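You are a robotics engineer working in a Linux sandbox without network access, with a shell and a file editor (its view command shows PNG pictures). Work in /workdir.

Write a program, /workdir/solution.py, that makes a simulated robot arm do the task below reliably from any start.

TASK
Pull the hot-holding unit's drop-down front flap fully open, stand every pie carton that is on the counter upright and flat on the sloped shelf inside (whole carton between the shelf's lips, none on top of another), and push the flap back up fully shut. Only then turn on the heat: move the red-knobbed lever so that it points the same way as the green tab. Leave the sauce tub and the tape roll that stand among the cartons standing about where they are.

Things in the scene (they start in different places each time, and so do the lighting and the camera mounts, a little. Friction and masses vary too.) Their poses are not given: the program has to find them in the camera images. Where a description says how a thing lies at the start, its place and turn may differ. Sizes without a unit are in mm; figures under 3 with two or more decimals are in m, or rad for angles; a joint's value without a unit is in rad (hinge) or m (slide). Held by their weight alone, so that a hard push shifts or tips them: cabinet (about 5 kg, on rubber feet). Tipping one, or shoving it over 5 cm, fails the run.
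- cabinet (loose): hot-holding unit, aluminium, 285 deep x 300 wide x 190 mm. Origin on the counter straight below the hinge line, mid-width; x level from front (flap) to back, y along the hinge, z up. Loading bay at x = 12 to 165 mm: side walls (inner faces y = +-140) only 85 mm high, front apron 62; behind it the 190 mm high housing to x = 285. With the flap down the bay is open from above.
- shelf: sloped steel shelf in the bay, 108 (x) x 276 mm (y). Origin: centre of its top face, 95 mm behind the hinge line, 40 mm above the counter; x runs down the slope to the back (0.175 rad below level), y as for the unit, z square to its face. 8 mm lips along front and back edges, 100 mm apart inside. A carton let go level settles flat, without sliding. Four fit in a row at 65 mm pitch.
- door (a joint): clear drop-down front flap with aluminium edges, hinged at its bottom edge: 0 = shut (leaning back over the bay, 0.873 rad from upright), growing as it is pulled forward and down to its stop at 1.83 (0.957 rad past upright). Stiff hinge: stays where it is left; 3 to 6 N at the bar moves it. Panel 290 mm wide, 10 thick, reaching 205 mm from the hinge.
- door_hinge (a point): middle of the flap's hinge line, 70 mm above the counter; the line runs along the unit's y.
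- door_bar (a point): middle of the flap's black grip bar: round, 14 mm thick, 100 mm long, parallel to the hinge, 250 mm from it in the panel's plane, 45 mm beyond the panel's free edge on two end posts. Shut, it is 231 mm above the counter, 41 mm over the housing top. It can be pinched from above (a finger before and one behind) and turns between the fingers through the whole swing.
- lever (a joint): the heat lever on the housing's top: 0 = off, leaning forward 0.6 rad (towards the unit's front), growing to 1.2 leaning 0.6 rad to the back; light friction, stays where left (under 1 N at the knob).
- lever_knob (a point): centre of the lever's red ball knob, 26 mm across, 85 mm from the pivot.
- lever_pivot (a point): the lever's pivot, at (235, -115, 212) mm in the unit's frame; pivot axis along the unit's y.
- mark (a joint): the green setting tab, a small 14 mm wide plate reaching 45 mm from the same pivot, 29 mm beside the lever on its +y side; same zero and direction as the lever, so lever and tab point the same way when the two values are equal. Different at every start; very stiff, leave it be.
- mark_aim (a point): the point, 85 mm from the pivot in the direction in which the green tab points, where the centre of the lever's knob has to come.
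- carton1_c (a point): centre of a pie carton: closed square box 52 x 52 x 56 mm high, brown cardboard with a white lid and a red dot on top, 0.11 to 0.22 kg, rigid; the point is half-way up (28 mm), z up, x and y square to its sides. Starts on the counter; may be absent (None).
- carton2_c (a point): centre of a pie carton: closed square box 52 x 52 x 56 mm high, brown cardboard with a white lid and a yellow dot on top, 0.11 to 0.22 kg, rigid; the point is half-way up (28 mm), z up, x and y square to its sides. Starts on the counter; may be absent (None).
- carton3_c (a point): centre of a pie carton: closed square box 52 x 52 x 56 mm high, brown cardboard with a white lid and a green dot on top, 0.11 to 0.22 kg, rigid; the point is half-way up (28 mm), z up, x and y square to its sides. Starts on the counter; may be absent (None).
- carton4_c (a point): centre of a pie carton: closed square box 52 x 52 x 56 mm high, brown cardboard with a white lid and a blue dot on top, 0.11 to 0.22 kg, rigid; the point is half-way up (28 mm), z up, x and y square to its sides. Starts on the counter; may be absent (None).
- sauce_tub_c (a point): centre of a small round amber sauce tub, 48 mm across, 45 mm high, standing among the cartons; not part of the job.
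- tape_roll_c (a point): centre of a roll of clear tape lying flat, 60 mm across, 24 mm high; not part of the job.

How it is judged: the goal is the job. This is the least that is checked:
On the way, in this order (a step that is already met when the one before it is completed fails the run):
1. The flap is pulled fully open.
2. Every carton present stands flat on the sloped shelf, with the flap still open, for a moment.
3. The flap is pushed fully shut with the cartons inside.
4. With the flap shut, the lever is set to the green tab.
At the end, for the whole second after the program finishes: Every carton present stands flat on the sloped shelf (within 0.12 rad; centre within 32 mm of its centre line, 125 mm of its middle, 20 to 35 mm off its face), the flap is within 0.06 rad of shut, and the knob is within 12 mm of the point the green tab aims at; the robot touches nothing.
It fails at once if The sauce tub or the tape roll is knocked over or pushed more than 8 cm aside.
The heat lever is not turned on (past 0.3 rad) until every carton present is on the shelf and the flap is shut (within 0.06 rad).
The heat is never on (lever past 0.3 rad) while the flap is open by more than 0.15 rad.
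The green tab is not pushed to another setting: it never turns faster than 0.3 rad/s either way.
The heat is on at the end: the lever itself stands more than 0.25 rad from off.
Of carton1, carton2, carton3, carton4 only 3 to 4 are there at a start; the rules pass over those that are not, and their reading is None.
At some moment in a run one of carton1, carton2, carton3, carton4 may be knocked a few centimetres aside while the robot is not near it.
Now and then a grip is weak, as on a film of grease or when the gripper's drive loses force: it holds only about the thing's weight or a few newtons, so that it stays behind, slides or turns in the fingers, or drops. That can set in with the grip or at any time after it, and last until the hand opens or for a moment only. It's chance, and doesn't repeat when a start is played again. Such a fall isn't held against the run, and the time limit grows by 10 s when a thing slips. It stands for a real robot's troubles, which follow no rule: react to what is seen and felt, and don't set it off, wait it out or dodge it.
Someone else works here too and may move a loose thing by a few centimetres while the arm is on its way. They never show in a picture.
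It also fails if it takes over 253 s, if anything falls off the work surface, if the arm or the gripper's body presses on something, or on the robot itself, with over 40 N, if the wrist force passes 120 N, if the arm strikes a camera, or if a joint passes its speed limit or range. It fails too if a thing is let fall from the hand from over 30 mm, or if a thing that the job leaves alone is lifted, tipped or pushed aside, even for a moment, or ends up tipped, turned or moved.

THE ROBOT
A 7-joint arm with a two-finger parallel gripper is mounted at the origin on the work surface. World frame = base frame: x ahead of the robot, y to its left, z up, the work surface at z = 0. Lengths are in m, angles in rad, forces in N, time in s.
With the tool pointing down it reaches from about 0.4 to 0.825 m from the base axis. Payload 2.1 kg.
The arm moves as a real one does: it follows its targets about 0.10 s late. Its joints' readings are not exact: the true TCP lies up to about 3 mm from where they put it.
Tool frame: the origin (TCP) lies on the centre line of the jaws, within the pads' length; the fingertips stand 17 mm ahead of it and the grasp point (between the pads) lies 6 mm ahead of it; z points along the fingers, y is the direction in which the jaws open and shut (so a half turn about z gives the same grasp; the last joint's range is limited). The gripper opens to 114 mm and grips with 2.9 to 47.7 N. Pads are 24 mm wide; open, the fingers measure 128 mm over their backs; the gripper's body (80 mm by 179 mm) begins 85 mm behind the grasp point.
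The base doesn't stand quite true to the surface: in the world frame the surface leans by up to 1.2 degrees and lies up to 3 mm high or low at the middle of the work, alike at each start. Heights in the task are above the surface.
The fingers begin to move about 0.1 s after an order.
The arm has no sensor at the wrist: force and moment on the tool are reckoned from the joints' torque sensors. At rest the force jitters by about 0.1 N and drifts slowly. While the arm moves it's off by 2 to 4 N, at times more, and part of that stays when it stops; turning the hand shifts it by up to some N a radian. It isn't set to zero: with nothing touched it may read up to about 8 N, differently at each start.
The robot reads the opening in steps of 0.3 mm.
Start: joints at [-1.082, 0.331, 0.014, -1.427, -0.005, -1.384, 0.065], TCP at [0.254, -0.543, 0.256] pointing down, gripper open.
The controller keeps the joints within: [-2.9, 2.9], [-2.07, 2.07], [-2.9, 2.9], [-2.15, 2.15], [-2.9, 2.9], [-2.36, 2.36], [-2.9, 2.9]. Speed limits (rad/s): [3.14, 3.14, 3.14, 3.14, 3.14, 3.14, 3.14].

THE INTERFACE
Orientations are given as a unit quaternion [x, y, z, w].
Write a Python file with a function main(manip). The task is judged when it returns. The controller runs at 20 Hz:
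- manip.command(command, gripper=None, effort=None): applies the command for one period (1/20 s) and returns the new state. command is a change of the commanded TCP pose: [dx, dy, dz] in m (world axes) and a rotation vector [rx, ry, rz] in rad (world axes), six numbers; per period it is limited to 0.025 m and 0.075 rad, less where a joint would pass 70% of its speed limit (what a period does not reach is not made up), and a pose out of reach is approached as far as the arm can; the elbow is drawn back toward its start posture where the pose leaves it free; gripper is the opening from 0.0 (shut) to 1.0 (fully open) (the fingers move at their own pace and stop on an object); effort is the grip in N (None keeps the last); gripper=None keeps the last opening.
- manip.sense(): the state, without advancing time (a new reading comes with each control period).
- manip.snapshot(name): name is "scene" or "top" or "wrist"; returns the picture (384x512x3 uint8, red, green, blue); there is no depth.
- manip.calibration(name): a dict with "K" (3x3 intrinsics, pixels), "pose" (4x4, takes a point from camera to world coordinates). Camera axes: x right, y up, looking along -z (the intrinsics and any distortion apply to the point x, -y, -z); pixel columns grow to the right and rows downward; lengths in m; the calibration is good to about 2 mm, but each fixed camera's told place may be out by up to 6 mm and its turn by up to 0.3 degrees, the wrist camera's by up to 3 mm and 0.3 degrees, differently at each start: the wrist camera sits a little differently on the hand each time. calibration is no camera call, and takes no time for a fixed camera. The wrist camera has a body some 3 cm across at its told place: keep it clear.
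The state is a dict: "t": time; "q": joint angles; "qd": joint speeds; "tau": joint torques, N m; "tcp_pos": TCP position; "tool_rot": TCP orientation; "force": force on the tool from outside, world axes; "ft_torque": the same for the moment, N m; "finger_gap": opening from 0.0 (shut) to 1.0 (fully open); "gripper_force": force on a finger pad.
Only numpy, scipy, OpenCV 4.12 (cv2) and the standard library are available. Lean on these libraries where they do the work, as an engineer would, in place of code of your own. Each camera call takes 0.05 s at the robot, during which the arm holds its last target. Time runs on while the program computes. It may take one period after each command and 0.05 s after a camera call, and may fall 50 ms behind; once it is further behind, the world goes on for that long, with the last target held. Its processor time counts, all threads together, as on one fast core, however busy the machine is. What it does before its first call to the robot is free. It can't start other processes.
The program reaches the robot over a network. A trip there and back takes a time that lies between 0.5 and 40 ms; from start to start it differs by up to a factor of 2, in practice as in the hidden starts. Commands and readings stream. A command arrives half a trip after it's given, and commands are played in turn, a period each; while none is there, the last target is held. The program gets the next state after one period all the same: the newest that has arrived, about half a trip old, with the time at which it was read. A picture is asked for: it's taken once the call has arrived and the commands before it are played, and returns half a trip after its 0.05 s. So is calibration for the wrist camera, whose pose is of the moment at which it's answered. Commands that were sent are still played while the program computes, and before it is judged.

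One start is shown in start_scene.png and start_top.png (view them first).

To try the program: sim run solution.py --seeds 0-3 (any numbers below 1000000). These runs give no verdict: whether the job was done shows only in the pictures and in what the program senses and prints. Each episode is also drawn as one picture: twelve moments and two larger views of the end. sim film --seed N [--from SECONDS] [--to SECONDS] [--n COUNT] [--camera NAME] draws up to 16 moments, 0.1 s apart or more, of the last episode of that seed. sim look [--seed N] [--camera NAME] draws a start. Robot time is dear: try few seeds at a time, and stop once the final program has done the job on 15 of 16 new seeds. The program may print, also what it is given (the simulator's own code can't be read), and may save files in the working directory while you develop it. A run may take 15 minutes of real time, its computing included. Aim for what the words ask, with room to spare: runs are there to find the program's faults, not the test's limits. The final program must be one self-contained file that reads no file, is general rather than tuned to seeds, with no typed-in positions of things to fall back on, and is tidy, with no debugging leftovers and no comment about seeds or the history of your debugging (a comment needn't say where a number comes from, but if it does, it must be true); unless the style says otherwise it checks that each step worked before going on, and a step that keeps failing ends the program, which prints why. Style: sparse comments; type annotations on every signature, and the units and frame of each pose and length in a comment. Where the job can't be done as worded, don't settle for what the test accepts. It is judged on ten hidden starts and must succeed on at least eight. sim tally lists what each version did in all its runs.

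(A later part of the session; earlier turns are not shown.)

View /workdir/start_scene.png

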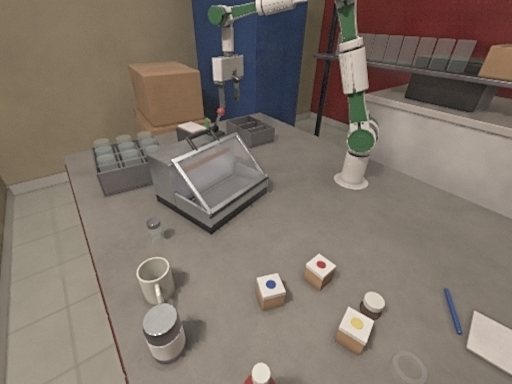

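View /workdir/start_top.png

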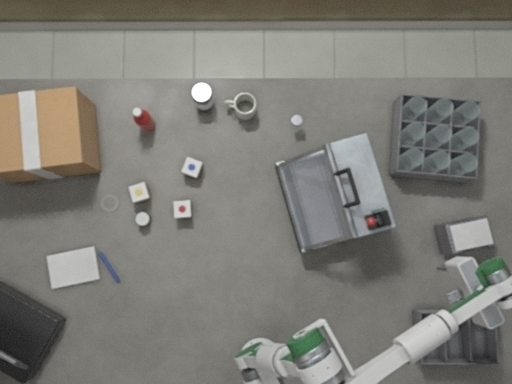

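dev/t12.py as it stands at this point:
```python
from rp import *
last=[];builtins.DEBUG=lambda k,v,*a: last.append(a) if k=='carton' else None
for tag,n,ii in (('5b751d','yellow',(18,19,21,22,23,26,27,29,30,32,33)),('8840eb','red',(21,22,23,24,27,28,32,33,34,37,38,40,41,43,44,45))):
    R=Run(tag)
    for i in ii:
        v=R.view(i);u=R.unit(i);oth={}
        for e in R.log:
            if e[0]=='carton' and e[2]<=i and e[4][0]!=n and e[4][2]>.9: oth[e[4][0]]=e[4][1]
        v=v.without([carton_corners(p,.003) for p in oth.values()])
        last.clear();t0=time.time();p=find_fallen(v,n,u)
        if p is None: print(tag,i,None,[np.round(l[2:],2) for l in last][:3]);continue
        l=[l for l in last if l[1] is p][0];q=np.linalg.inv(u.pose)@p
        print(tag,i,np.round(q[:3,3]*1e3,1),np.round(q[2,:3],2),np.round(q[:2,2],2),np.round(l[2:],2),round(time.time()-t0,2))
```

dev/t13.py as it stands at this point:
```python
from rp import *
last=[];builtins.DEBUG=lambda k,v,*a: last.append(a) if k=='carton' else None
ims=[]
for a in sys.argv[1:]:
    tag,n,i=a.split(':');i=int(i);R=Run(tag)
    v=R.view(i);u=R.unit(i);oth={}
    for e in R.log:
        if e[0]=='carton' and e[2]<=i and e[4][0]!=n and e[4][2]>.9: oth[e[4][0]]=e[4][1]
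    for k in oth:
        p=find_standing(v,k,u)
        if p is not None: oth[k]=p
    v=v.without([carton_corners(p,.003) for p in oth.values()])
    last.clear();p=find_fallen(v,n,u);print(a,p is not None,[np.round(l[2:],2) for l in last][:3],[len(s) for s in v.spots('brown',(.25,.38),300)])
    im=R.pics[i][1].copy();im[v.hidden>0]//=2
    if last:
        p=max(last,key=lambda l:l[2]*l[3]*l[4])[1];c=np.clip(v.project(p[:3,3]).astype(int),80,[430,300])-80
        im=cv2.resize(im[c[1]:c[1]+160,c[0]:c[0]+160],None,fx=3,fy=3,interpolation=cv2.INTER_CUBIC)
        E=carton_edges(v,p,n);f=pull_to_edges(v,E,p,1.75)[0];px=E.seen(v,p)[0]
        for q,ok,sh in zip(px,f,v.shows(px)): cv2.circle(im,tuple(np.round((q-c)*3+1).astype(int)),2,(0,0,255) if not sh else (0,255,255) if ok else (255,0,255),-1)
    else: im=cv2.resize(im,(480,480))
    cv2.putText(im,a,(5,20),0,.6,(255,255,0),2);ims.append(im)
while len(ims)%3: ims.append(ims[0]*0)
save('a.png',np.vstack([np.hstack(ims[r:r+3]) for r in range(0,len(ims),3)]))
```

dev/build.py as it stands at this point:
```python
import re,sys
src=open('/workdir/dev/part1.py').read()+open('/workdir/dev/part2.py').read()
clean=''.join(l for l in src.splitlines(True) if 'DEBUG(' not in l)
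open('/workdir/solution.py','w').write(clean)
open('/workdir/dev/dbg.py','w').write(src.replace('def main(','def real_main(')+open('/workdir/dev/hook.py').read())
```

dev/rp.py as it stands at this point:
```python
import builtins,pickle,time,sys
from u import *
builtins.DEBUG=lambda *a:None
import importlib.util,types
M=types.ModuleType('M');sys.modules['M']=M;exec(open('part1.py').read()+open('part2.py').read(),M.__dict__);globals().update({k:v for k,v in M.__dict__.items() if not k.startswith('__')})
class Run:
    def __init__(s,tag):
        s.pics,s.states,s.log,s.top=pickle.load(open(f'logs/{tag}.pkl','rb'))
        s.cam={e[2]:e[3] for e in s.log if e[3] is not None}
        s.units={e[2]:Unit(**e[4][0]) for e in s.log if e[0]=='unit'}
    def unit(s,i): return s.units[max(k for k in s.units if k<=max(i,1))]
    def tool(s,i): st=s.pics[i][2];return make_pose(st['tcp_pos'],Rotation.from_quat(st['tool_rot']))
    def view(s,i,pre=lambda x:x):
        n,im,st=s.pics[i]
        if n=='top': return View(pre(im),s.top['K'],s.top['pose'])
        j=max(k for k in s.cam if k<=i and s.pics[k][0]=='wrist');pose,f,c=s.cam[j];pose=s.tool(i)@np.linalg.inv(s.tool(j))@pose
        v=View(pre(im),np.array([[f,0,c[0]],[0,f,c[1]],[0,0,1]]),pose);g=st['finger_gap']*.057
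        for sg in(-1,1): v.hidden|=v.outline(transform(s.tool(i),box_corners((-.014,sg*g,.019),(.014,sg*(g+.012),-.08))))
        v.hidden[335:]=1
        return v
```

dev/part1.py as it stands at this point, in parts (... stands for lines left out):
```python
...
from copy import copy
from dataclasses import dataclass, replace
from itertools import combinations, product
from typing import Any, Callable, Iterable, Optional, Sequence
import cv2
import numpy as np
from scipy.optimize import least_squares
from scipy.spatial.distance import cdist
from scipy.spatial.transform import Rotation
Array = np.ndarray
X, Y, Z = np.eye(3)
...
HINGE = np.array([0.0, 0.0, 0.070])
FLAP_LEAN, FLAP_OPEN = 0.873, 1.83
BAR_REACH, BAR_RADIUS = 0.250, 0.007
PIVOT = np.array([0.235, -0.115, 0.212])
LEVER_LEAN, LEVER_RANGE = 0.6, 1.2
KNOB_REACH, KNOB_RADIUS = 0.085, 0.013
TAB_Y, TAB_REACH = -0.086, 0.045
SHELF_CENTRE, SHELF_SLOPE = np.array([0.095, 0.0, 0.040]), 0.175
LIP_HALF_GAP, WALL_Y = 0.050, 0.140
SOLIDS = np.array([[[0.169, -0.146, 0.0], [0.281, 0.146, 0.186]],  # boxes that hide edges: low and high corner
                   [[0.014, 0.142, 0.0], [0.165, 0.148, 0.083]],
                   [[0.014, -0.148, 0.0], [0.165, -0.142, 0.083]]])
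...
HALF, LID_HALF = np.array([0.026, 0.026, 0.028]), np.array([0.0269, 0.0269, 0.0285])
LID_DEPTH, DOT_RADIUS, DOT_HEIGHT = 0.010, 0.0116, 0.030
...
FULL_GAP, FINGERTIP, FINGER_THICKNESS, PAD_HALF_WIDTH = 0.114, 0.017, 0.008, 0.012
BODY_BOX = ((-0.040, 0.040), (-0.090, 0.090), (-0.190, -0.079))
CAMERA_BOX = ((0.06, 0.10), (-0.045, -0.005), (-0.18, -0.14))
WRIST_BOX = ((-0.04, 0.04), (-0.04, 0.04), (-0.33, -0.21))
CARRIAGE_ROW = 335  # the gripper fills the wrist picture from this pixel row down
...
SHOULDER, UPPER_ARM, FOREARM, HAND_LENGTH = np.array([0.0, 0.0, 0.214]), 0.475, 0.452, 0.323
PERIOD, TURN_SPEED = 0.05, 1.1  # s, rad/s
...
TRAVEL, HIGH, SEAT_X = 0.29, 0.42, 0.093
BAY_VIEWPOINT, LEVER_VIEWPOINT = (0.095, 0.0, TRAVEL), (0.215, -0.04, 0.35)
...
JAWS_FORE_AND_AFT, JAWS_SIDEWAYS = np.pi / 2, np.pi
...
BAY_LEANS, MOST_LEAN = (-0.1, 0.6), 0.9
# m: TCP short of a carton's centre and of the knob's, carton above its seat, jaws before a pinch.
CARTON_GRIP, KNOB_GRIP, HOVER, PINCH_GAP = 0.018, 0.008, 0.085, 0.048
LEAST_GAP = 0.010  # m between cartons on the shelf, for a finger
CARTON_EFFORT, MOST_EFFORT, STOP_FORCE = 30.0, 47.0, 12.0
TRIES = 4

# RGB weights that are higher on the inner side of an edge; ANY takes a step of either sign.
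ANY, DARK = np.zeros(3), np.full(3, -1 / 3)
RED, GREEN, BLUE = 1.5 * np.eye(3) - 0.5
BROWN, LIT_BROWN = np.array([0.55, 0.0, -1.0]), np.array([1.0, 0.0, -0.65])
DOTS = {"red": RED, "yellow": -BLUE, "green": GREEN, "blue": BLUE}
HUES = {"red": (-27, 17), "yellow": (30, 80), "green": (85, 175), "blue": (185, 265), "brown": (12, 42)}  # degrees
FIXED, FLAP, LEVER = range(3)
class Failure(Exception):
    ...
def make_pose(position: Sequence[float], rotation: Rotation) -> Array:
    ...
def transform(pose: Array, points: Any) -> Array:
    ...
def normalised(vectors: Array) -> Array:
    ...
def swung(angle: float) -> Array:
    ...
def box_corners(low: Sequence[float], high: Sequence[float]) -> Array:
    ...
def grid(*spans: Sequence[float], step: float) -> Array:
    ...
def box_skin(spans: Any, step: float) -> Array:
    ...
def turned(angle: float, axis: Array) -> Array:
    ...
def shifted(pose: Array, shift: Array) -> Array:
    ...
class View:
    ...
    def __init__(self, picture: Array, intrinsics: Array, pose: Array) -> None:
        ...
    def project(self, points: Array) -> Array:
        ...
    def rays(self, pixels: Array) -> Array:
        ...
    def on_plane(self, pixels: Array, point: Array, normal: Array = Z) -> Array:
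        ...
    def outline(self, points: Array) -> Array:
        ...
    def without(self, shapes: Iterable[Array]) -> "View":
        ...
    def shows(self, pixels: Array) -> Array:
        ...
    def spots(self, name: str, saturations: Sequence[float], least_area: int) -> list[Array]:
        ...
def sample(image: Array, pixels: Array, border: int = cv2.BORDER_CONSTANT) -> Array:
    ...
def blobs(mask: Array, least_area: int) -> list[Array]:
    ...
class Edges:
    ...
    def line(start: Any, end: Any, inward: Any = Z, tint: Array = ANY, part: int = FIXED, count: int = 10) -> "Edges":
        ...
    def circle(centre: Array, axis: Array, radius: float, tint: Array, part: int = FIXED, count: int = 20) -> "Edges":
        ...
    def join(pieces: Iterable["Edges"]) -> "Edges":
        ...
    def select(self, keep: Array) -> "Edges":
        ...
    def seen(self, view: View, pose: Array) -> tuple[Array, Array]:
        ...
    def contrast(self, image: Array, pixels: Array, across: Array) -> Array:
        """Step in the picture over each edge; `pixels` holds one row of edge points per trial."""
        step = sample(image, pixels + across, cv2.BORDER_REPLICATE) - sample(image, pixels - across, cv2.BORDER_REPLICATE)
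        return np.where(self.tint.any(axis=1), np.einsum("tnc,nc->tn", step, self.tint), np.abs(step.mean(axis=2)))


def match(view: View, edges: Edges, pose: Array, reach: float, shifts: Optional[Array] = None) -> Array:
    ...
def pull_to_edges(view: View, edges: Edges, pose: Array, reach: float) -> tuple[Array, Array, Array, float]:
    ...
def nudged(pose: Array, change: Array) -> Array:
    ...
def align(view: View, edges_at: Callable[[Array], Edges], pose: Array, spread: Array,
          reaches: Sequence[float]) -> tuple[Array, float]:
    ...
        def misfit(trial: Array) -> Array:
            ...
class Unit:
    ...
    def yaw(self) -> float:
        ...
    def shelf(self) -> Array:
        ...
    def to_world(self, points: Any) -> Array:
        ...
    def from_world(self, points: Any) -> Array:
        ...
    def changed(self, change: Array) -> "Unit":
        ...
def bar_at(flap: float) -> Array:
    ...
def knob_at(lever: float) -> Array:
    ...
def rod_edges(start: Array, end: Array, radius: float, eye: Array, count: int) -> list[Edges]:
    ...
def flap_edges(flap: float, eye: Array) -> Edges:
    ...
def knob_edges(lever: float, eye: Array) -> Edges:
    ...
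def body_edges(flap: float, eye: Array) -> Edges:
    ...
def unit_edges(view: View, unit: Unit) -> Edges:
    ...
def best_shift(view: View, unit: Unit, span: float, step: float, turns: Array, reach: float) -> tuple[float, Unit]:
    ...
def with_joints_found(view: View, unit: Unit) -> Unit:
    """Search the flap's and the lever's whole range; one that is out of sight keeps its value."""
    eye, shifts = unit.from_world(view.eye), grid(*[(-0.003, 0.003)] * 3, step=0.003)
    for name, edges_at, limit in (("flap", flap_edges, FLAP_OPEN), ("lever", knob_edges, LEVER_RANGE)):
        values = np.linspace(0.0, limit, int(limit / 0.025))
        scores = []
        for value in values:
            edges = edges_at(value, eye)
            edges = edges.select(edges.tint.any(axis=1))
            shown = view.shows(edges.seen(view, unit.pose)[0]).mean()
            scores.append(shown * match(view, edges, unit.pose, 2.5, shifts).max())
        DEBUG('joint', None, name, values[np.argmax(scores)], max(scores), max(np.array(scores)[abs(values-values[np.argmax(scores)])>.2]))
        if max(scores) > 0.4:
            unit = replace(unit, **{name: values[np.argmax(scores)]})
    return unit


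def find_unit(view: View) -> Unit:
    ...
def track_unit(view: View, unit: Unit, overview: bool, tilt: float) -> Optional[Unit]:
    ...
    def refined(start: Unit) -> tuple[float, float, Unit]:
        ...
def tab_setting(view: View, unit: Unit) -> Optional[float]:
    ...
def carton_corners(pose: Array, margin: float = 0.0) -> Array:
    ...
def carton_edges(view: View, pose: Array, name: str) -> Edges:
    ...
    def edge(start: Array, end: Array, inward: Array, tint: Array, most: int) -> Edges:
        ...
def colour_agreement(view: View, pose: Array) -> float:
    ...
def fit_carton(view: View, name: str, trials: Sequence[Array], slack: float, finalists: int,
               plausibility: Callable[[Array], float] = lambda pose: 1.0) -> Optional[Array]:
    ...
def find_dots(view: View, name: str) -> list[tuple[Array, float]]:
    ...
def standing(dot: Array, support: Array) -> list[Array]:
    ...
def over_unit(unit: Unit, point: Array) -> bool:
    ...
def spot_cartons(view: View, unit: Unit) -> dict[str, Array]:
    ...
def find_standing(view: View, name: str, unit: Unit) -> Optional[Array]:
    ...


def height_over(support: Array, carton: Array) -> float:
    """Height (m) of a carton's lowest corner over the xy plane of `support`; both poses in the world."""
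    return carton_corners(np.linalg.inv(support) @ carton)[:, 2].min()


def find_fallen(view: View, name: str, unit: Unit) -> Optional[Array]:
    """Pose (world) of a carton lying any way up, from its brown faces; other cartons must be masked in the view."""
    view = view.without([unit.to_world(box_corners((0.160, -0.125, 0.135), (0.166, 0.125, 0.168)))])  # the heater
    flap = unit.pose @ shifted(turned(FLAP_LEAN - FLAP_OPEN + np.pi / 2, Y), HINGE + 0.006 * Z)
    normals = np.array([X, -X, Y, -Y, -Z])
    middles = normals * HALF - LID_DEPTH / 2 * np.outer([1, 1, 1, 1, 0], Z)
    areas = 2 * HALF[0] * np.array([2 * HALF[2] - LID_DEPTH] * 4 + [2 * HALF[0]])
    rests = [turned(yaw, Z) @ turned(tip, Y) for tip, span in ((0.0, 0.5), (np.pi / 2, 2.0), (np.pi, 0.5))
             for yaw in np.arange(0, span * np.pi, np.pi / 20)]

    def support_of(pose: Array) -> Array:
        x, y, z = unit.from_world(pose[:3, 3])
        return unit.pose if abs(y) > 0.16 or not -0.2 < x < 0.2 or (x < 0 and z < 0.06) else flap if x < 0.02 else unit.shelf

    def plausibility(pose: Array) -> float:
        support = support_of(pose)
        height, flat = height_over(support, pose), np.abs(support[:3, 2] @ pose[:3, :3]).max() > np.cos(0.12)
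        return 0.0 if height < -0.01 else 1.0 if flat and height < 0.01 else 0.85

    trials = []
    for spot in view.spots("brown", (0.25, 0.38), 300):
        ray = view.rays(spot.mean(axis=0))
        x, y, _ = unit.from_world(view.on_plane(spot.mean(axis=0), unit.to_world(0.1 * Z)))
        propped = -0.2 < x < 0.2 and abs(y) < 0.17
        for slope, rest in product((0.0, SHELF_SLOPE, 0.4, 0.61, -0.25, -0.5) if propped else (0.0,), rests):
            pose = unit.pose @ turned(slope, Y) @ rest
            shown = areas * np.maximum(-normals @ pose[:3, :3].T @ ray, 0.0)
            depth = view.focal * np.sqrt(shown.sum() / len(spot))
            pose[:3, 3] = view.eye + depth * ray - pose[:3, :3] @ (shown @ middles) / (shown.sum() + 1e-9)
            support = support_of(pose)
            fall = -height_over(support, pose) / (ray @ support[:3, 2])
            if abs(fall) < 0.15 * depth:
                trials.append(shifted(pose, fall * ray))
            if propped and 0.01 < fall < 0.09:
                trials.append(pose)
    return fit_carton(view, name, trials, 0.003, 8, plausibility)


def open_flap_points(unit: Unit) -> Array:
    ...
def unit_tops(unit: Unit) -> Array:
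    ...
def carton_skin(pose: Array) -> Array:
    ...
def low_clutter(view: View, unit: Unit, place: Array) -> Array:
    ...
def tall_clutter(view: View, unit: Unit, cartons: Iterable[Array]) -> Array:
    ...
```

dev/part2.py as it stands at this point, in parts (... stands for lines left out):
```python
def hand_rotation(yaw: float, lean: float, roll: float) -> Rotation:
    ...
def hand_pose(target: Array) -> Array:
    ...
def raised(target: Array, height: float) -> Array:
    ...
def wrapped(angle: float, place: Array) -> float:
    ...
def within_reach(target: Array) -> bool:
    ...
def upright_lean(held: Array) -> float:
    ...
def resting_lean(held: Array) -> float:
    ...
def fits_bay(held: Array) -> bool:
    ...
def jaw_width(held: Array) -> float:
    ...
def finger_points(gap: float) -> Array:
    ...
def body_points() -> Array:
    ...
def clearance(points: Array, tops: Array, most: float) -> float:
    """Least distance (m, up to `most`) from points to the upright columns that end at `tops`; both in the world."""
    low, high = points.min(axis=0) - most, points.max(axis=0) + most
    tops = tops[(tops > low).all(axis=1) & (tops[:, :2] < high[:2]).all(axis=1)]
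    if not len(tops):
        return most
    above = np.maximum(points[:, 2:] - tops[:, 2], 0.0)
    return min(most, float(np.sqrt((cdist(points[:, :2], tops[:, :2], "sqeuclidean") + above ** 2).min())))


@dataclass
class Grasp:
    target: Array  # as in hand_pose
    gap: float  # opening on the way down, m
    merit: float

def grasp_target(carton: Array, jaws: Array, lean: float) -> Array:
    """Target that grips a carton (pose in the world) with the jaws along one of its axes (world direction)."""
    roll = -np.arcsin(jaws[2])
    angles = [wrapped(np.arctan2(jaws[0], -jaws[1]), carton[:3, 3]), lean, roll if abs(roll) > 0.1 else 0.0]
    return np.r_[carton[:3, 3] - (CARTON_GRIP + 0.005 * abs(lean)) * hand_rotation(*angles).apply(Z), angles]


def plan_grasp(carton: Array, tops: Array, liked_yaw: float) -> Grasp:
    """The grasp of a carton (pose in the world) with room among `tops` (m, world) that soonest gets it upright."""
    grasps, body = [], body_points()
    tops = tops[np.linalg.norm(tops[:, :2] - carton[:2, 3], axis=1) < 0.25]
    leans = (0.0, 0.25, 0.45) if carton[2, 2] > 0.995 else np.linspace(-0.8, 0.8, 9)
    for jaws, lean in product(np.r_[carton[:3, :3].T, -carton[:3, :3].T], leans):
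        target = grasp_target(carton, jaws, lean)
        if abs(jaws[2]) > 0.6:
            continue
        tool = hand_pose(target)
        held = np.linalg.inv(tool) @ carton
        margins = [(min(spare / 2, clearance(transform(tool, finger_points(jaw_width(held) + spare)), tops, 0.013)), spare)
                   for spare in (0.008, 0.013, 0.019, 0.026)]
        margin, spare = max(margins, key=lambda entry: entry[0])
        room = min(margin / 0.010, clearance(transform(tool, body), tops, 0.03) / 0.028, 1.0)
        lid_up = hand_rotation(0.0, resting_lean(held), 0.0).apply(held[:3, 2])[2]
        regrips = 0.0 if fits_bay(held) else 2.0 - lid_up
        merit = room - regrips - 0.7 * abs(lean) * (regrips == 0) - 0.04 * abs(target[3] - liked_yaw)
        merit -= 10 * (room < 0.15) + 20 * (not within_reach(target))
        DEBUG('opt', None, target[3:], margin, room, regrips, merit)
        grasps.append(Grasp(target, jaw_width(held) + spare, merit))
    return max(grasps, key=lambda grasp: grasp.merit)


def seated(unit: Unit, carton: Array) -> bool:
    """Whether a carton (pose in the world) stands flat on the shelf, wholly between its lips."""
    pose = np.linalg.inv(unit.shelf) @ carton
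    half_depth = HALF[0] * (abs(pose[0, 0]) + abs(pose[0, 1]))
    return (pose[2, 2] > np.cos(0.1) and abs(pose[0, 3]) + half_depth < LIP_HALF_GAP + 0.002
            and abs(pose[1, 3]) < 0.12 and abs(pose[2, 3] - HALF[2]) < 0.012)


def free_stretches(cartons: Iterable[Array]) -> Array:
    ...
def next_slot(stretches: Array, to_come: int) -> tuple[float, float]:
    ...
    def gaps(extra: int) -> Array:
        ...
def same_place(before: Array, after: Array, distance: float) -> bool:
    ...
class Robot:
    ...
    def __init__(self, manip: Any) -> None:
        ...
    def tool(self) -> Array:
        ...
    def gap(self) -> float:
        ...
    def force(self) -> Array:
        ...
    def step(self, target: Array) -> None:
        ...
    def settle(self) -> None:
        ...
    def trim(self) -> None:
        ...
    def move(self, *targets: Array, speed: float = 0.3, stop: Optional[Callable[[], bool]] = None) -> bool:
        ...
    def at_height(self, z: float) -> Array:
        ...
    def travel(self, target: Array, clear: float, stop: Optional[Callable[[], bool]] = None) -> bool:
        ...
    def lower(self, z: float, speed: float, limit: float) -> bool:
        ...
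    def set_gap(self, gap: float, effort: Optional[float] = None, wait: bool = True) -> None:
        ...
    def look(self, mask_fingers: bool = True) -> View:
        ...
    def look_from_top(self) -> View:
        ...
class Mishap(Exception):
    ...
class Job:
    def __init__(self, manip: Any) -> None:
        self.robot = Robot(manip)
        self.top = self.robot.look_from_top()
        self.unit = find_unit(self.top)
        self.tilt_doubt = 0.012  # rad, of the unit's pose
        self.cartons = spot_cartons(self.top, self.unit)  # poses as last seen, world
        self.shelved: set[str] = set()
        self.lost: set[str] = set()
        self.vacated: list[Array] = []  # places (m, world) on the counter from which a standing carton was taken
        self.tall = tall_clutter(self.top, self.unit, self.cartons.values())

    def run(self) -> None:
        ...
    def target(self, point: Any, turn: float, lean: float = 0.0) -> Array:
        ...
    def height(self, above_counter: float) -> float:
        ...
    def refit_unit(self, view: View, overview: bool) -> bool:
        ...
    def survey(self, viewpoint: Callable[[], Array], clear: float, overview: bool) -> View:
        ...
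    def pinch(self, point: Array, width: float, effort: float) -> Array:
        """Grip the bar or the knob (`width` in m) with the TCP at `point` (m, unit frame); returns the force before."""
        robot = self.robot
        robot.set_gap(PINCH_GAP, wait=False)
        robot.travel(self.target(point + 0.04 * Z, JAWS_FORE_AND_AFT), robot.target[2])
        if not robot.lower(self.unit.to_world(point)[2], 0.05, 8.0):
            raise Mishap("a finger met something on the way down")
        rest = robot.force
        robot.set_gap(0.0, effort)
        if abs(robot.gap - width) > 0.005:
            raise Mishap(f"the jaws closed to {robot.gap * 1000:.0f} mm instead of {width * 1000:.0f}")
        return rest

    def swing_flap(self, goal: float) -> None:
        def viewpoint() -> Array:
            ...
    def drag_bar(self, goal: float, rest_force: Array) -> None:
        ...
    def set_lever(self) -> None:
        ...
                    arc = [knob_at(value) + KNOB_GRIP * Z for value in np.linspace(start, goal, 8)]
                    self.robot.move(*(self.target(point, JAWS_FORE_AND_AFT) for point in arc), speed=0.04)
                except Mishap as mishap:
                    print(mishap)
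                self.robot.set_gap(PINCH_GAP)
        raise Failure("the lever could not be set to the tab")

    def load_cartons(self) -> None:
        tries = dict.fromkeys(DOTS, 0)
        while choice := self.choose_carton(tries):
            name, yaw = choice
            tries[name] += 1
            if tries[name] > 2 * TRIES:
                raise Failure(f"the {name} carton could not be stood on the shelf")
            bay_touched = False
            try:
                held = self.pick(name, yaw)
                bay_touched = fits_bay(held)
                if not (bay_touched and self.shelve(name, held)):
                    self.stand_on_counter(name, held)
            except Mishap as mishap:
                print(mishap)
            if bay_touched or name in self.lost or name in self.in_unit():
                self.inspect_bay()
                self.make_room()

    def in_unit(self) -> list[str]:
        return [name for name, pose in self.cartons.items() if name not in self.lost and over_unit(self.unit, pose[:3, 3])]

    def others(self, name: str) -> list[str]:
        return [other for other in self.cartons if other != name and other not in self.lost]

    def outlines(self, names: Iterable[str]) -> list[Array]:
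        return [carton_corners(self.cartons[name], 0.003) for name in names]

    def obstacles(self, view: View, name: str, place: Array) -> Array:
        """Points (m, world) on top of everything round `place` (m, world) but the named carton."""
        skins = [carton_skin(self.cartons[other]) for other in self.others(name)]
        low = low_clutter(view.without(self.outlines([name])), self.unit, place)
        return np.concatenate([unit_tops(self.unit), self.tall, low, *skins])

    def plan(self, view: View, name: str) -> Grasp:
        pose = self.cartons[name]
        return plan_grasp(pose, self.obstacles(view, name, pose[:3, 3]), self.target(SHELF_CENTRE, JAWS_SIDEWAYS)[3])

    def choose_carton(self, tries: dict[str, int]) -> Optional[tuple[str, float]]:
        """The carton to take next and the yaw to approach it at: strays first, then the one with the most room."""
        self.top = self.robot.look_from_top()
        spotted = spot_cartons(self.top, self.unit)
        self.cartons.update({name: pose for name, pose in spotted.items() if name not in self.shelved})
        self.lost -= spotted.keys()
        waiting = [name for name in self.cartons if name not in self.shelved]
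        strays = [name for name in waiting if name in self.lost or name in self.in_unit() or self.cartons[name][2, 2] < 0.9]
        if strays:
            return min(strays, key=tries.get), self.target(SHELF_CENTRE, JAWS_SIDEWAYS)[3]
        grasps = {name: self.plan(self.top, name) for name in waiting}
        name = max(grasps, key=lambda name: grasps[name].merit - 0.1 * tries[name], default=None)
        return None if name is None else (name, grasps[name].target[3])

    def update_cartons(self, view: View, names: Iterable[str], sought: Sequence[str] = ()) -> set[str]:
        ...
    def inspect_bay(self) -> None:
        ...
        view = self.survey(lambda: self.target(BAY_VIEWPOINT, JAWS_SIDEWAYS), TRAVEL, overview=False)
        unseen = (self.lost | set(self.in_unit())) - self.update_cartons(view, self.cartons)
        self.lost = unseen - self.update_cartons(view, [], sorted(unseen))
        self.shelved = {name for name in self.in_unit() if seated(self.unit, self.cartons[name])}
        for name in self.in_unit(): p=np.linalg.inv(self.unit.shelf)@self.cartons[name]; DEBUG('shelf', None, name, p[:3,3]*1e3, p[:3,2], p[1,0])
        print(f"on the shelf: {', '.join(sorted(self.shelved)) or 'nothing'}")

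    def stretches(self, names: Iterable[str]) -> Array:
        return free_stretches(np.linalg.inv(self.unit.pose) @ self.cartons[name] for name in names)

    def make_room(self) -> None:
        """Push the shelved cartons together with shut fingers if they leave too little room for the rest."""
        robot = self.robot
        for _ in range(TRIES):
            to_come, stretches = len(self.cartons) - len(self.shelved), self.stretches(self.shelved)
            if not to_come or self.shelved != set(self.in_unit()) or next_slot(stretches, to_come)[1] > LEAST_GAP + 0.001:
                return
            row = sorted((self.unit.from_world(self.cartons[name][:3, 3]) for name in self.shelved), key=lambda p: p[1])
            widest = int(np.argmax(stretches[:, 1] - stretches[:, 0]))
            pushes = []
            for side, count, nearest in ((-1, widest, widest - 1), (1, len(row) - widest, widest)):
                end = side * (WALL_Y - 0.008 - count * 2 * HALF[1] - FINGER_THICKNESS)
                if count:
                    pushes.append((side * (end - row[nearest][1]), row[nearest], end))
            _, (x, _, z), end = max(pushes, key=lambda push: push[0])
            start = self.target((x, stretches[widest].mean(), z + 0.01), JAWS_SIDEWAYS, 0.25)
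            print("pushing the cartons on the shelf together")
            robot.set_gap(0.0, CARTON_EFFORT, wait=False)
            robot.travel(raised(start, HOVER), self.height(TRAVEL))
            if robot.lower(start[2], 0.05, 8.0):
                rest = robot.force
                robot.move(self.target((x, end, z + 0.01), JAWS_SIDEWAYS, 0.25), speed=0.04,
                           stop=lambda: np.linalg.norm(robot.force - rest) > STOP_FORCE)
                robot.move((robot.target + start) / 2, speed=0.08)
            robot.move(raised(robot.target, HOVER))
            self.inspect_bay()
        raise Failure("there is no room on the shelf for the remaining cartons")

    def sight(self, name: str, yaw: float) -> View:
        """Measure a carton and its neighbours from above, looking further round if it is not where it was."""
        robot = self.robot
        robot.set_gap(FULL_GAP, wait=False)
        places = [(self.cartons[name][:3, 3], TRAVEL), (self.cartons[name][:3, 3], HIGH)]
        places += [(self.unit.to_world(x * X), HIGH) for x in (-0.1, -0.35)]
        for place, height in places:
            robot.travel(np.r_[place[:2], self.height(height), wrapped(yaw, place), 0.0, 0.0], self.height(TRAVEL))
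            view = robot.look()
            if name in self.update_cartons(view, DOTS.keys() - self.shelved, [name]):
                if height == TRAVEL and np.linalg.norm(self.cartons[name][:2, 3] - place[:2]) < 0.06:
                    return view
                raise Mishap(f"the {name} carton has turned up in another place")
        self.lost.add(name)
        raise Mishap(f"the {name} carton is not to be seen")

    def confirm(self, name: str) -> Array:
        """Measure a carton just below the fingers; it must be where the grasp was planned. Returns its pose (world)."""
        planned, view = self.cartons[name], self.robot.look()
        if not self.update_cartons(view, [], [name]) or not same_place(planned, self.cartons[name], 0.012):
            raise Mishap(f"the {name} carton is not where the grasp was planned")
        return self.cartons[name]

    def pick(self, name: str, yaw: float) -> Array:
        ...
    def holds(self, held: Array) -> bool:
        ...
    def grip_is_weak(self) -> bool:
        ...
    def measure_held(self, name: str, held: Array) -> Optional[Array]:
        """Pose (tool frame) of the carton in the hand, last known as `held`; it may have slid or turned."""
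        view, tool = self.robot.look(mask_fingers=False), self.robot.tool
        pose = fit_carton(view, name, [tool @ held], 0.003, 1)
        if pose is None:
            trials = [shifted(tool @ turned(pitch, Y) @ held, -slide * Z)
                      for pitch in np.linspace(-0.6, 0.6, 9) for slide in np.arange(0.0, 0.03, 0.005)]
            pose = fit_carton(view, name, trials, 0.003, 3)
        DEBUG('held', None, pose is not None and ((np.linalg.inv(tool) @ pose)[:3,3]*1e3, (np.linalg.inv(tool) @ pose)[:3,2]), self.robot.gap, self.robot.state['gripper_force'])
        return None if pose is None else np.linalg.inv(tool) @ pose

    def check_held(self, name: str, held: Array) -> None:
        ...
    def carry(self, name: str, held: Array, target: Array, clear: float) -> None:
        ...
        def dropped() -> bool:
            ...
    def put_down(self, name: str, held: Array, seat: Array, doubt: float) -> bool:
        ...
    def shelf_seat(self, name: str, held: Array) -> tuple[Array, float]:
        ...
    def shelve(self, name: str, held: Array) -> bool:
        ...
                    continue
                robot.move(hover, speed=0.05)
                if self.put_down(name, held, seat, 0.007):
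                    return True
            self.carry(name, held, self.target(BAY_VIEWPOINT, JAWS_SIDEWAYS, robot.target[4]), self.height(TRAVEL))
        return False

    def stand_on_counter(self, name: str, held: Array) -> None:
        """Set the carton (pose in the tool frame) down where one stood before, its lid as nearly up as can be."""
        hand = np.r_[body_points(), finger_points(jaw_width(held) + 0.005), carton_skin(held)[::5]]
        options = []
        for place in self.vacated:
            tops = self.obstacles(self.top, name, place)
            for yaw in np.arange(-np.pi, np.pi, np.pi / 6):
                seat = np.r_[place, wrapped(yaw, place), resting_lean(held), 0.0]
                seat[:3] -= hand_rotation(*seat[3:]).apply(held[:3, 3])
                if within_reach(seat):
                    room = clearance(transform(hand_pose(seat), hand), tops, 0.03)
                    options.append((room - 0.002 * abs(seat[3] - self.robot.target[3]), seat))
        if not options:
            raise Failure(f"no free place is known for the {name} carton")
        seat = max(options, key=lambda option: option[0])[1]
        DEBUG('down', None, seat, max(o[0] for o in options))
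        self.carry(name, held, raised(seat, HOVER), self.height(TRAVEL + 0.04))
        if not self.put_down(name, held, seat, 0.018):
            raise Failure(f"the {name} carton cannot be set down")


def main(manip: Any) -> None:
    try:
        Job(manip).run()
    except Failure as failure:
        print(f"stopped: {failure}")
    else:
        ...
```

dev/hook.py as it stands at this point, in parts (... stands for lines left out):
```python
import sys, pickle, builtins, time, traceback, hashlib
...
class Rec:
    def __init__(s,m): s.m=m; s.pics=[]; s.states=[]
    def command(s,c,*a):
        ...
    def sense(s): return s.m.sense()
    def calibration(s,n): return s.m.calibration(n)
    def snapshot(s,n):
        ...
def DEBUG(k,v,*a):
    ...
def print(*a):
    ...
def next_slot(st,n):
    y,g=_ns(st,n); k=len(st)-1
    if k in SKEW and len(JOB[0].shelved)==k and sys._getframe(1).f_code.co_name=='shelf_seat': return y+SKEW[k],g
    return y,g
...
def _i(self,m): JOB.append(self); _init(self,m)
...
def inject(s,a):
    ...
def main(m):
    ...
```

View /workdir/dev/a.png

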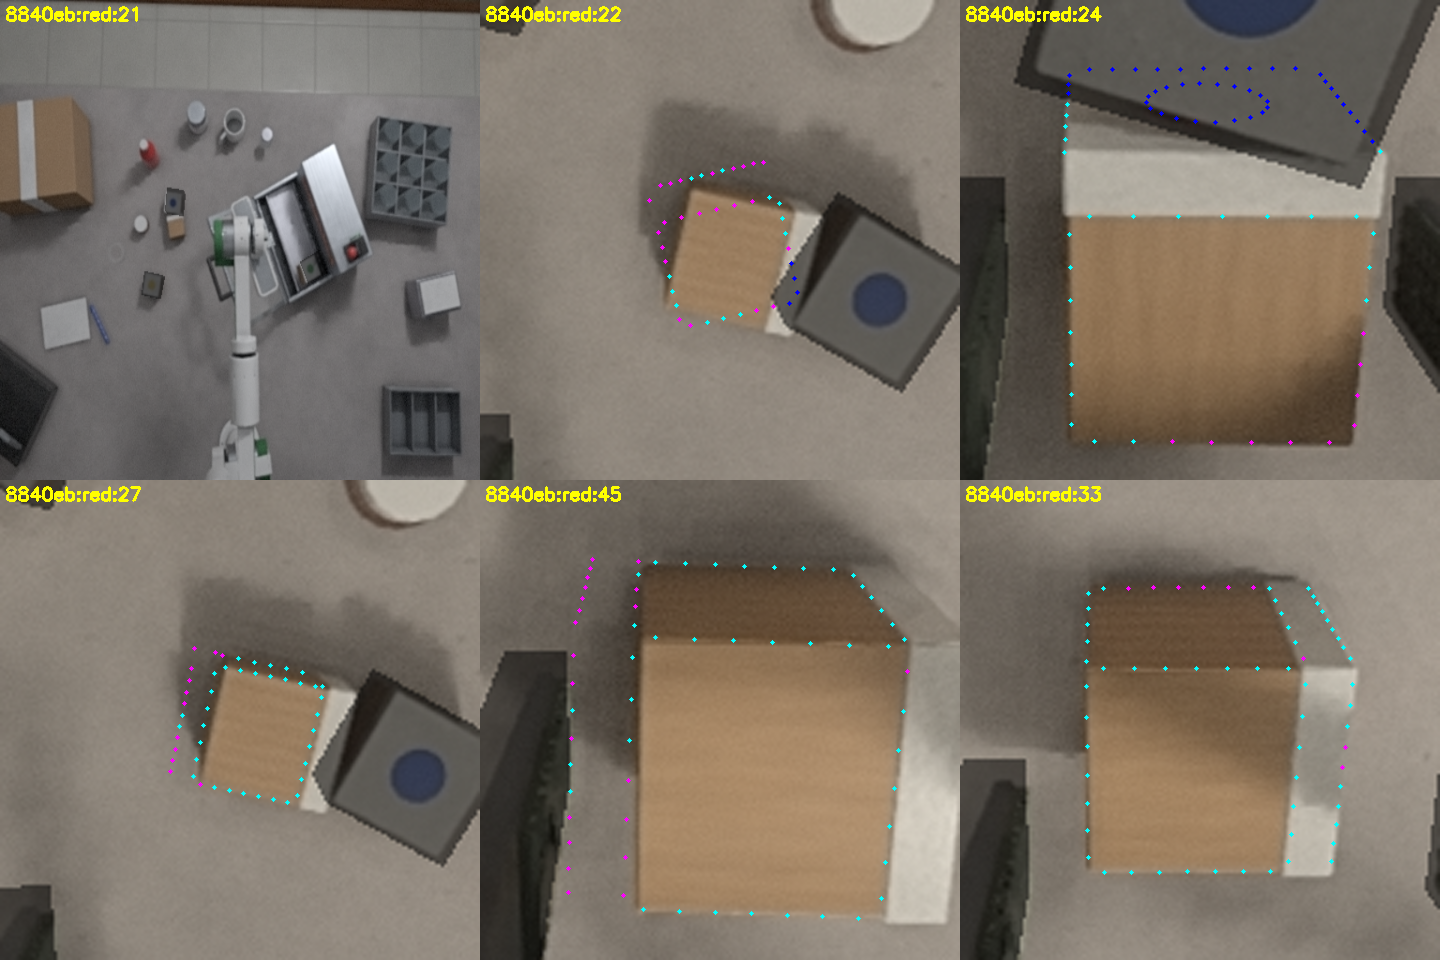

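```bash
cd /workdir/dev && python3 - <<'E'
s=open('part1.py').read()
def rep(a,b):
    global s
    assert s.count(a)==1,(s.count(a),a); s=s.replace(a,b)
old=s[s.index("# RGB weights that"):s.index("DOTS = {")]
rep(old,'''# Weights of the red, green and blue step to the inner side of an edge, and of a step in brightness of either sign.
ANY, DARK = np.array([0.0, 0.0, 0.0, 1.0]), np.array([-1.0, -1.0, -1.0, 0.0]) / 3
RED, GREEN, BLUE = np.c_[1.5 * np.eye(3) - 0.5, np.zeros(3)]
BROWN, LIT_BROWN = np.array([0.55, 0.0, -1.0, 0.0]), np.array([0.8, 0.0, -0.8, 0.4])
''')
rep('''        return np.where(self.tint.any(axis=1), np.einsum("tnc,nc->tn", step, self.tint), np.abs(step.mean(axis=2)))
''','''        return np.einsum("tnc,nc->tn", step, self.tint[:, :3]) + self.tint[:, 3] * np.abs(step.mean(axis=2))
''')
rep("edges = edges.select(edges.tint.any(axis=1))","edges = edges.select(edges.tint[:, 3] == 0)")
rep("if abs(fall) < 0.15 * depth:","if -0.35 * depth < fall < 0.15 * depth:")
rep("return fit_carton(view, name, trials, 0.003, 8, plausibility)","return fit_carton(view, name, trials, 0.006, 8, plausibility)")
open('part1.py','w').write(s)
E
python3 t12.py; python3 t13.py 8840eb:red:{25,22,24,27,45,33}
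```

```text
5b751d 18 [-343.1   80.8   24.1] [-1.   -0.01  0.  ] [-0.42 -0.91] [1.   0.72 1.  ] 0.49
5b751d 19 [-342.9   77.6   29.2] [-1.   -0.01 -0.01] [-0.38 -0.92] [0.84 0.6  1.  ] 0.61
5b751d 21 [-343.4   80.4   27. ] [-1.   -0.01 -0.03] [-0.42 -0.91] [0.98 0.65 1.  ] 0.49
5b751d 22 [-343.8   77.5   26.4] [-1.    0.02  0.04] [-0.43 -0.9 ] [0.87 0.55 1.  ] 0.48
5b751d 23 [-344.1   78.4   26.4] [-1.   -0.02 -0.01] [-0.4  -0.92] [0.85 0.45 1.  ] 0.5
5b751d 26 [-344.7   78.8   30.7] [-1.   -0.01 -0.  ] [-0.41 -0.91] [1.  0.7 1. ] 0.48
5b751d 27 [-344.3   77.9   27. ] [-1.   -0.01 -0.01] [-0.41 -0.91] [0.9  0.58 1.  ] 0.48
5b751d 29 [-343.7   79.5   26.3] [-1.    0.01 -0.01] [-0.46 -0.89] [0.95 0.67 0.99] 0.46
5b751d 30 [-344.3   78.2   26.5] [-1.   -0.01 -0.02] [-0.41 -0.91] [0.88 0.58 1.  ] 0.45
5b751d 32 [-344.1   79.3   28.5] [-1.    0.01 -0.01] [-0.46 -0.89] [0.97 0.68 0.99] 0.47
5b751d 33 [-344.3   77.7   27.2] [-1.   -0.01 -0.  ] [-0.41 -0.91] [0.94 0.59 1.  ] 0.46
8840eb 21 None []
8840eb 22 [-277.1  195.7   19.4] [-1.    0.01 -0.01] [0.21 0.98] [0.97 0.58 1.  ] 0.46
8840eb 23 [-279.7  192.9   24. ] [-1.    0.01  0.04] [0.22 0.98] [1.   0.59 1.  ] 0.53
8840eb 24 [-279.6  192.6   24.7] [-1.    0.    0.03] [0.21 0.98] [0.97 0.56 1.  ] 0.51
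8840eb 27 [-276.3  196.1   19.5] [-1.    0.    0.01] [0.22 0.98] [0.98 0.6  1.  ] 0.46
8840eb 28 [-278.5  193.5   22.1] [-1.   -0.02  0.03] [0.21 0.98] [0.9  0.54 1.  ] 0.5
8840eb 32 [-288.2  127.9   22.9] [-1.   -0.02 -0.01] [0.81 0.59] [1.   0.63 1.  ] 0.46
8840eb 33 [-289.3  125.2   25.4] [-1.   -0.02 -0.02] [0.81 0.58] [0.91 0.39 1.  ] 0.53
8840eb 34 [-288.2  125.3   24.3] [-1.    0.01 -0.02] [0.8 0.6] [0.99 0.4  1.  ] 0.53
8840eb 37 [-293.1  129.1   23. ] [-1.    0.01  0.  ] [0.43 0.9 ] [1.   0.68 1.  ] 0.46
8840eb 38 [-293.3  127.1   27.2] [-1.    0.   -0.01] [0.43 0.9 ] [0.9  0.48 1.  ] 0.52
8840eb 40 [-293.1  129.3   23.4] [-1.    0.01  0.01] [0.43 0.9 ] [1.   0.68 1.  ] 0.45
8840eb 41 [-291.4  126.9   25.5] [-1.    0.   -0.01] [0.43 0.9 ] [0.9  0.47 1.  ] 0.51
8840eb 43 [-293.1  129.    24.1] [-1.    0.    0.01] [0.43 0.9 ] [1.   0.68 1.  ] 0.45
8840eb 44 [-292.7  127.7   22.9] [-1.    0.01 -0.01] [0.41 0.91] [0.86 0.47 1.  ] 0.48
8840eb 45 [-292.8  127.7   23.8] [-1.    0.01 -0.01] [0.41 0.91] [0.92 0.43 0.99] 0.49
8840eb:red:25 True [array([0.88, 0.54, 1.  ]), array([1.  , 0.47, 1.  ]), array([0.32, 0.25, 0.77])] [6367]
8840eb:red:22 True [array([0.97, 0.58, 1.  ]), array([0.97, 0.58, 1.  ]), array([0.88, 0.41, 0.88])] [1055]
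8840eb:red:24 True [array([1.  , 0.58, 1.  ]), array([1.  , 0.58, 1.  ]), array([0.5 , 0.31, 0.52])] [7066]
8840eb:red:27 True [array([0.98, 0.6 , 1.  ]), array([0.95, 0.6 , 1.  ]), array([0.74, 0.39, 0.86])] [1205]
8840eb:red:45 True [array([0.92, 0.43, 0.99]), array([0.76, 0.35, 1.  ]), array([0.92, 0.43, 0.99])] [7787]
8840eb:red:33 True [array([0.84, 0.38, 1.  ]), array([0.71, 0.32, 0.86]), array([0.63, 0.3 , 1.  ])] [6018]
```

```bash
cd /workdir/dev && python3 - <<'E'
def rep(a,b):
    global s
    assert s.count(a)==1,(s.count(a),a); s=s.replace(a,b)
def between(a,b): return s[s.index(a):s.index(b)]
s=open('part1.py').read()
rep('''def find_fallen(view: View, name: str, unit: Unit) -> Optional[Array]:
    """Pose (world) of a carton lying any way up, from its brown faces; other cartons must be masked in the view."""
''','''def find_fallen(view: View, name: str, unit: Unit, last: Array) -> Optional[Array]:
    """Pose (world) of a carton lying any way up, at its `last` pose or by its brown faces; others must be masked."""
''')
rep('''    trials = []
    for spot in view.spots("brown"''','''    trials = [last]
    for spot in view.spots("brown"''')
open('part1.py','w').write(s)

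s=open('part2.py').read()
rep(between("def plan_grasp(","def seated("),'''def plan_grasp(carton: Array, tops: Array, liked_yaw: float) -> Grasp:
    """The grasp of a carton (pose in the world) with room among `tops` (m, world) that soonest gets it upright."""
    best, body = Grasp(np.r_[carton[:3, 3], liked_yaw, 0.0, 0.0], FULL_GAP, -np.inf), body_points()
    tops = tops[np.linalg.norm(tops[:, :2] - carton[:2, 3], axis=1) < 0.3]
    leans = (0.0, 0.25, 0.45) if carton[2, 2] > 0.995 else (0.0, -0.8, 0.8, -0.2, 0.2, -0.4, 0.4, -0.6, 0.6)
    for lean, jaws in product(leans, np.r_[carton[:3, :3].T, -carton[:3, :3].T]):
        if abs(jaws[2]) > 0.6:
            continue
        target = grasp_target(carton, jaws, lean)
        tool = hand_pose(target)
        held = np.linalg.inv(tool) @ carton
        lid_up = hand_rotation(0.0, resting_lean(held), 0.0).apply(held[:3, 2])[2]
        cost = (0.7 * abs(lean) if fits_bay(held) else 2.0 - lid_up) + 0.04 * abs(target[3] - liked_yaw)
        if 1.0 - cost < best.merit or not within_reach(target):
            continue
        body_room = clearance(transform(tool, body), tops, 0.028)
        margins = [(min(spare / 2, clearance(transform(tool, finger_points(jaw_width(held) + spare)), tops, 0.013)), spare)
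                   for spare in (0.008, 0.013, 0.019, 0.026)]
        margin, spare = max(margins, key=lambda entry: entry[0])
        room = min(margin / 0.010, body_room / 0.028)
        merit = room - cost - 10 * (room < 0.15)
        DEBUG('opt', None, target[3:], margin, room, cost, merit)
        if body_room > 0.004 and merit > best.merit:
            best = Grasp(target, jaw_width(held) + spare, merit)
    return best


''')
rep("    merit: float\n","    merit: float  # 1 for a plain grasp with ample room, 1 less per further grip needed, -inf if there is none\n")
rep("        self.shelved: set[str] = set()\n","")
rep(between("    def load_cartons(","    def others("),'''    def load_cartons(self) -> None:
        tries = dict.fromkeys(DOTS, 0)
        while choice := self.choose_carton(tries):
            name, yaw = choice
            tries[name] += 1
            if tries[name] > 2 * TRIES:
                raise Failure(f"the {name} carton could not be stood on the shelf")
            bay_touched = name in self.in_unit()
            try:
                held = self.pick(name, yaw)
                bay_touched |= fits_bay(held)
                if not (fits_bay(held) and self.shelve(name, held)):
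                    self.stand_on_counter(name, held)
            except Mishap as mishap:
                print(mishap)
            if bay_touched or self.lost:
                self.inspect_bay()
                self.make_room()

    def in_unit(self) -> list[str]:
        return [name for name, pose in self.cartons.items() if name not in self.lost and over_unit(self.unit, pose[:3, 3])]

    def shelved(self) -> set[str]:
        return {name for name in self.in_unit() if seated(self.unit, self.cartons[name])}

''')
rep(between("    def choose_carton(","    def stretches("),'''    def look_over_counter(self) -> None:
        self.top = self.robot.look_from_top()
        spotted = spot_cartons(self.top, self.unit)
        self.cartons.update({name: spotted[name] for name in spotted.keys() - self.shelved()})
        self.lost -= spotted.keys()

    def choose_carton(self, tries: dict[str, int]) -> Optional[tuple[str, float]]:
        """The carton to take next and the yaw to approach it at: strays in the unit first, then the easiest."""
        self.look_over_counter()
        waiting = [name for name in self.cartons if name not in self.shelved()]
        grasps = {name: self.plan(self.top, name) for name in [n for n in waiting if n in self.in_unit()] or waiting}
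        name = max(grasps, key=lambda name: grasps[name].merit - 0.1 * tries[name], default=None)
        return None if name is None else (name, grasps[name].target[3])

    def update_cartons(self, view: View, names: Iterable[str], sought: Sequence[str] = ()) -> set[str]:
        """Update those of the cartons that stand in a wrist picture, and the sought ones however they lie."""
        found = set()
        for name in [*(name for name in names if name not in sought), *sought]:
            pose = find_standing(view, name, self.unit)
            if pose is None and name in sought:
                pose = find_fallen(view.without(self.outlines(self.others(name))), name, self.unit, self.cartons[name])
            if pose is not None:
                self.cartons[name] = pose
                self.lost.discard(name)
                found.add(name)
        return found

    def inspect_bay(self) -> None:
        """Measure the cartons in the unit, and look for any that are missing."""
        view = self.survey(lambda: self.target(BAY_VIEWPOINT, JAWS_SIDEWAYS), TRAVEL, overview=False)
        self.lost = (self.lost | set(self.in_unit())) - self.update_cartons(view, self.cartons)
        self.update_cartons(view, [], sorted(self.lost))
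        if self.lost:
            self.look_over_counter()
        while self.lost:
            self.search(min(self.lost))
        for name in self.in_unit(): p=np.linalg.inv(self.unit.shelf)@self.cartons[name]; DEBUG('shelf', None, name, p[:3,3]*1e3, p[:3,2], p[1,0])
        print(f"on the shelf: {', '.join(sorted(self.shelved())) or 'nothing'}")

''')
rep('''            to_come, stretches = len(self.cartons) - len(self.shelved), self.stretches(self.shelved)
            if not to_come or self.shelved != set(self.in_unit()) or''','''            shelved = self.shelved()
            to_come, stretches = len(self.cartons) - len(shelved), self.stretches(shelved)
            if not to_come or shelved != set(self.in_unit()) or''')
rep("for name in self.shelved), key=lambda p","for name in shelved), key=lambda p")
rep(between("    def sight(","    def confirm("),'''    def sight(self, name: str, place: Array, height: float, yaw: float) -> Optional[View]:
        """Measure a carton and its neighbours from `height` (m) above the counter at `place` (m, world), if it shows."""
        self.robot.set_gap(FULL_GAP, wait=False)
        self.robot.travel(np.r_[place[:2], self.height(height), wrapped(yaw, place), 0.0, 0.0], self.height(TRAVEL))
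        view = self.robot.look()
        return view if name in self.update_cartons(view, DOTS.keys() - self.shelved(), [name]) else None

    def search(self, name: str) -> None:
        """Look for a carton where it last was, then over the flap and the counter in front of it."""
        last, yaw = self.cartons[name][:3, 3], self.target(SHELF_CENTRE, JAWS_SIDEWAYS)[3]
        viewpoints = [(last, TRAVEL + 0.03, yaw), (last, HIGH, yaw - np.pi / 2)]
        viewpoints += [(place, HIGH, yaw) for place in (self.unit.to_world(-0.1 * X), *self.vacated)]
        for place, height, yaw in viewpoints:
            if within_reach(np.r_[place, wrapped(yaw, place), 0.0, 0.0]) and self.sight(name, place, height, yaw):
                return
        raise Failure(f"the {name} carton is not to be found")

''')
rep('''        robot = self.robot
        grasp = self.plan(self.sight(name, yaw), name)
        DEBUG('grasp', None, name, grasp)
''','''        robot, expected = self.robot, self.cartons[name][:3, 3]
        view = self.sight(name, expected, TRAVEL, yaw)
        if view is None:
            self.lost.add(name)
        if view is None or np.linalg.norm(self.cartons[name][:2, 3] - expected[:2]) > 0.06:
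            raise Mishap(f"the {name} carton is not where it was")
        if name in self.shelved():
            raise Mishap(f"the {name} carton stands on the shelf after all")
        grasp = self.plan(view, name)
        DEBUG('grasp', None, name, grasp)
        if grasp.merit == -np.inf:
            raise Mishap(f"there is no room to grip the {name} carton")
''')
rep('''        view, tool = self.robot.look(mask_fingers=False), self.robot.tool
''','''        view, tool = self.robot.look(mask_fingers=False), self.robot.tool
        view = view.without(self.outlines(other for other in self.others(name) if self.cartons[other][2, 3] > (tool @ held)[2, 3] - 0.03))
''')
rep(between("    def stand_on_counter(","def main("),'''    def stand_on_counter(self, name: str, held: Array) -> None:
        """Set the carton (pose in the tool frame) down where one stood before, as well as can be for the next grip."""
        hand = np.r_[body_points(), finger_points(jaw_width(held) + 0.005), carton_skin(held)[::5]]
        options = []
        for place in self.vacated:
            tops = self.obstacles(self.top, name, place)
            for yaw in np.arange(-np.pi, np.pi, np.pi / 6):
                seat = np.r_[place, wrapped(yaw, place), resting_lean(held), 0.0]
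                seat[:3] -= hand_rotation(*seat[3:]).apply(held[:3, 3])
                room = within_reach(seat) and clearance(transform(hand_pose(seat), hand), tops, 0.02)
                if room > 0.003:
                    next_grasp = plan_grasp(hand_pose(seat) @ held, tops, seat[3])
                    options.append((max(next_grasp.merit, -20) + 50 * room - 0.05 * abs(seat[3] - self.robot.target[3]), seat))
        for _, seat in sorted(options, key=lambda option: -option[0])[:TRIES]:
            DEBUG('down', None, seat, _)
            self.carry(name, held, raised(seat, HOVER), self.height(TRAVEL + 0.04))
            if self.put_down(name, held, seat, 0.018):
                return
        raise Failure(f"there is no free place for the {name} carton")


''')
open('part2.py','w').write(s)
s=open('hook.py').read();rep("len(JOB[0].shelved)","len(JOB[0].shelved())");open('hook.py','w').write(s)
E
python3 build.py; cat > t14.py <<'E'
from rp import *
R=Run('5b751d');v=R.view(18);u=R.unit(18);p=find_fallen(v,'yellow',u,np.eye(4));t=R.view(0);u0=find_unit(t);C=spot_cartons(t,u0);tall=tall_clutter(t,u0,C.values())
for sk in ([carton_skin(C[k]) for k in C if k!='yellow'],[]):
  tops=np.concatenate([unit_tops(u),tall,*sk])
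  for yaw in np.arange(0,6.2,.52):
    q=p.copy();q[:3,:3]=turned(yaw,Z)[:3,:3]@p[:3,:3]
    t0=time.time();g=plan_grasp(q,tops,1.5);print(np.round(q[:2,2],1),g.target[3:],round(g.merit,2),round(time.time()-t0,3))
E
python3 t14.py
```

```text
[-1.  0.] [1.5587 0.     0.    ] -1.0 0.019
[-0.9 -0.5] [2.0787 0.     0.    ] -1.02 0.025
[-0.5 -0.9] [1.0279 0.     0.    ] -1.02 0.018
[-0. -1.] [1.5479 0.     0.    ] -1.0 0.008
[ 0.5 -0.9] [2.0679 0.     0.    ] -1.02 0.026
[ 0.9 -0.5] [1.0171 0.     0.    ] -1.02 0.018
[ 1. -0.] [-0.0337  0.8     0.    ] -0.06 0.012
[0.9 0.5] [2.0571 0.     0.    ] -1.02 0.028
[0.5 0.8] [1.0063 0.     0.    ] -1.02 0.021
[0. 1.] [1.5263 0.8    0.    ] -0.83 0.016
[-0.5  0.9] [2.0463 0.8    0.    ] -0.85 0.015
[-0.8  0.5] [0.9955 0.     0.    ] -1.02 0.021
[-1.  0.] [1.5587 0.     0.    ] -1.0 0.016
[-0.9 -0.5] [2.0787 0.     0.    ] -1.02 0.02
[-0.5 -0.9] [1.0279 0.     0.    ] -1.02 0.013
[-0. -1.] [1.5479 0.     0.    ] -1.0 0.008
[ 0.5 -0.9] [2.0679 0.     0.    ] -1.02 0.023
[ 0.9 -0.5] [1.0171 0.     0.    ] -1.02 0.016
[ 1. -0.] [-0.0337  0.8     0.    ] -0.06 0.011
[0.9 0.5] [0.4863 0.8    0.    ] -0.04 0.013
[0.5 0.8] [1.0063 0.8    0.    ] -0.02 0.012
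[0. 1.] [1.5263 0.8    0.    ] -0.0 0.013
[-0.5  0.9] [2.0463 0.8    0.    ] -0.28 0.012
[-0.8  0.5] [0.9955 0.     0.    ] -1.02 0.016
```

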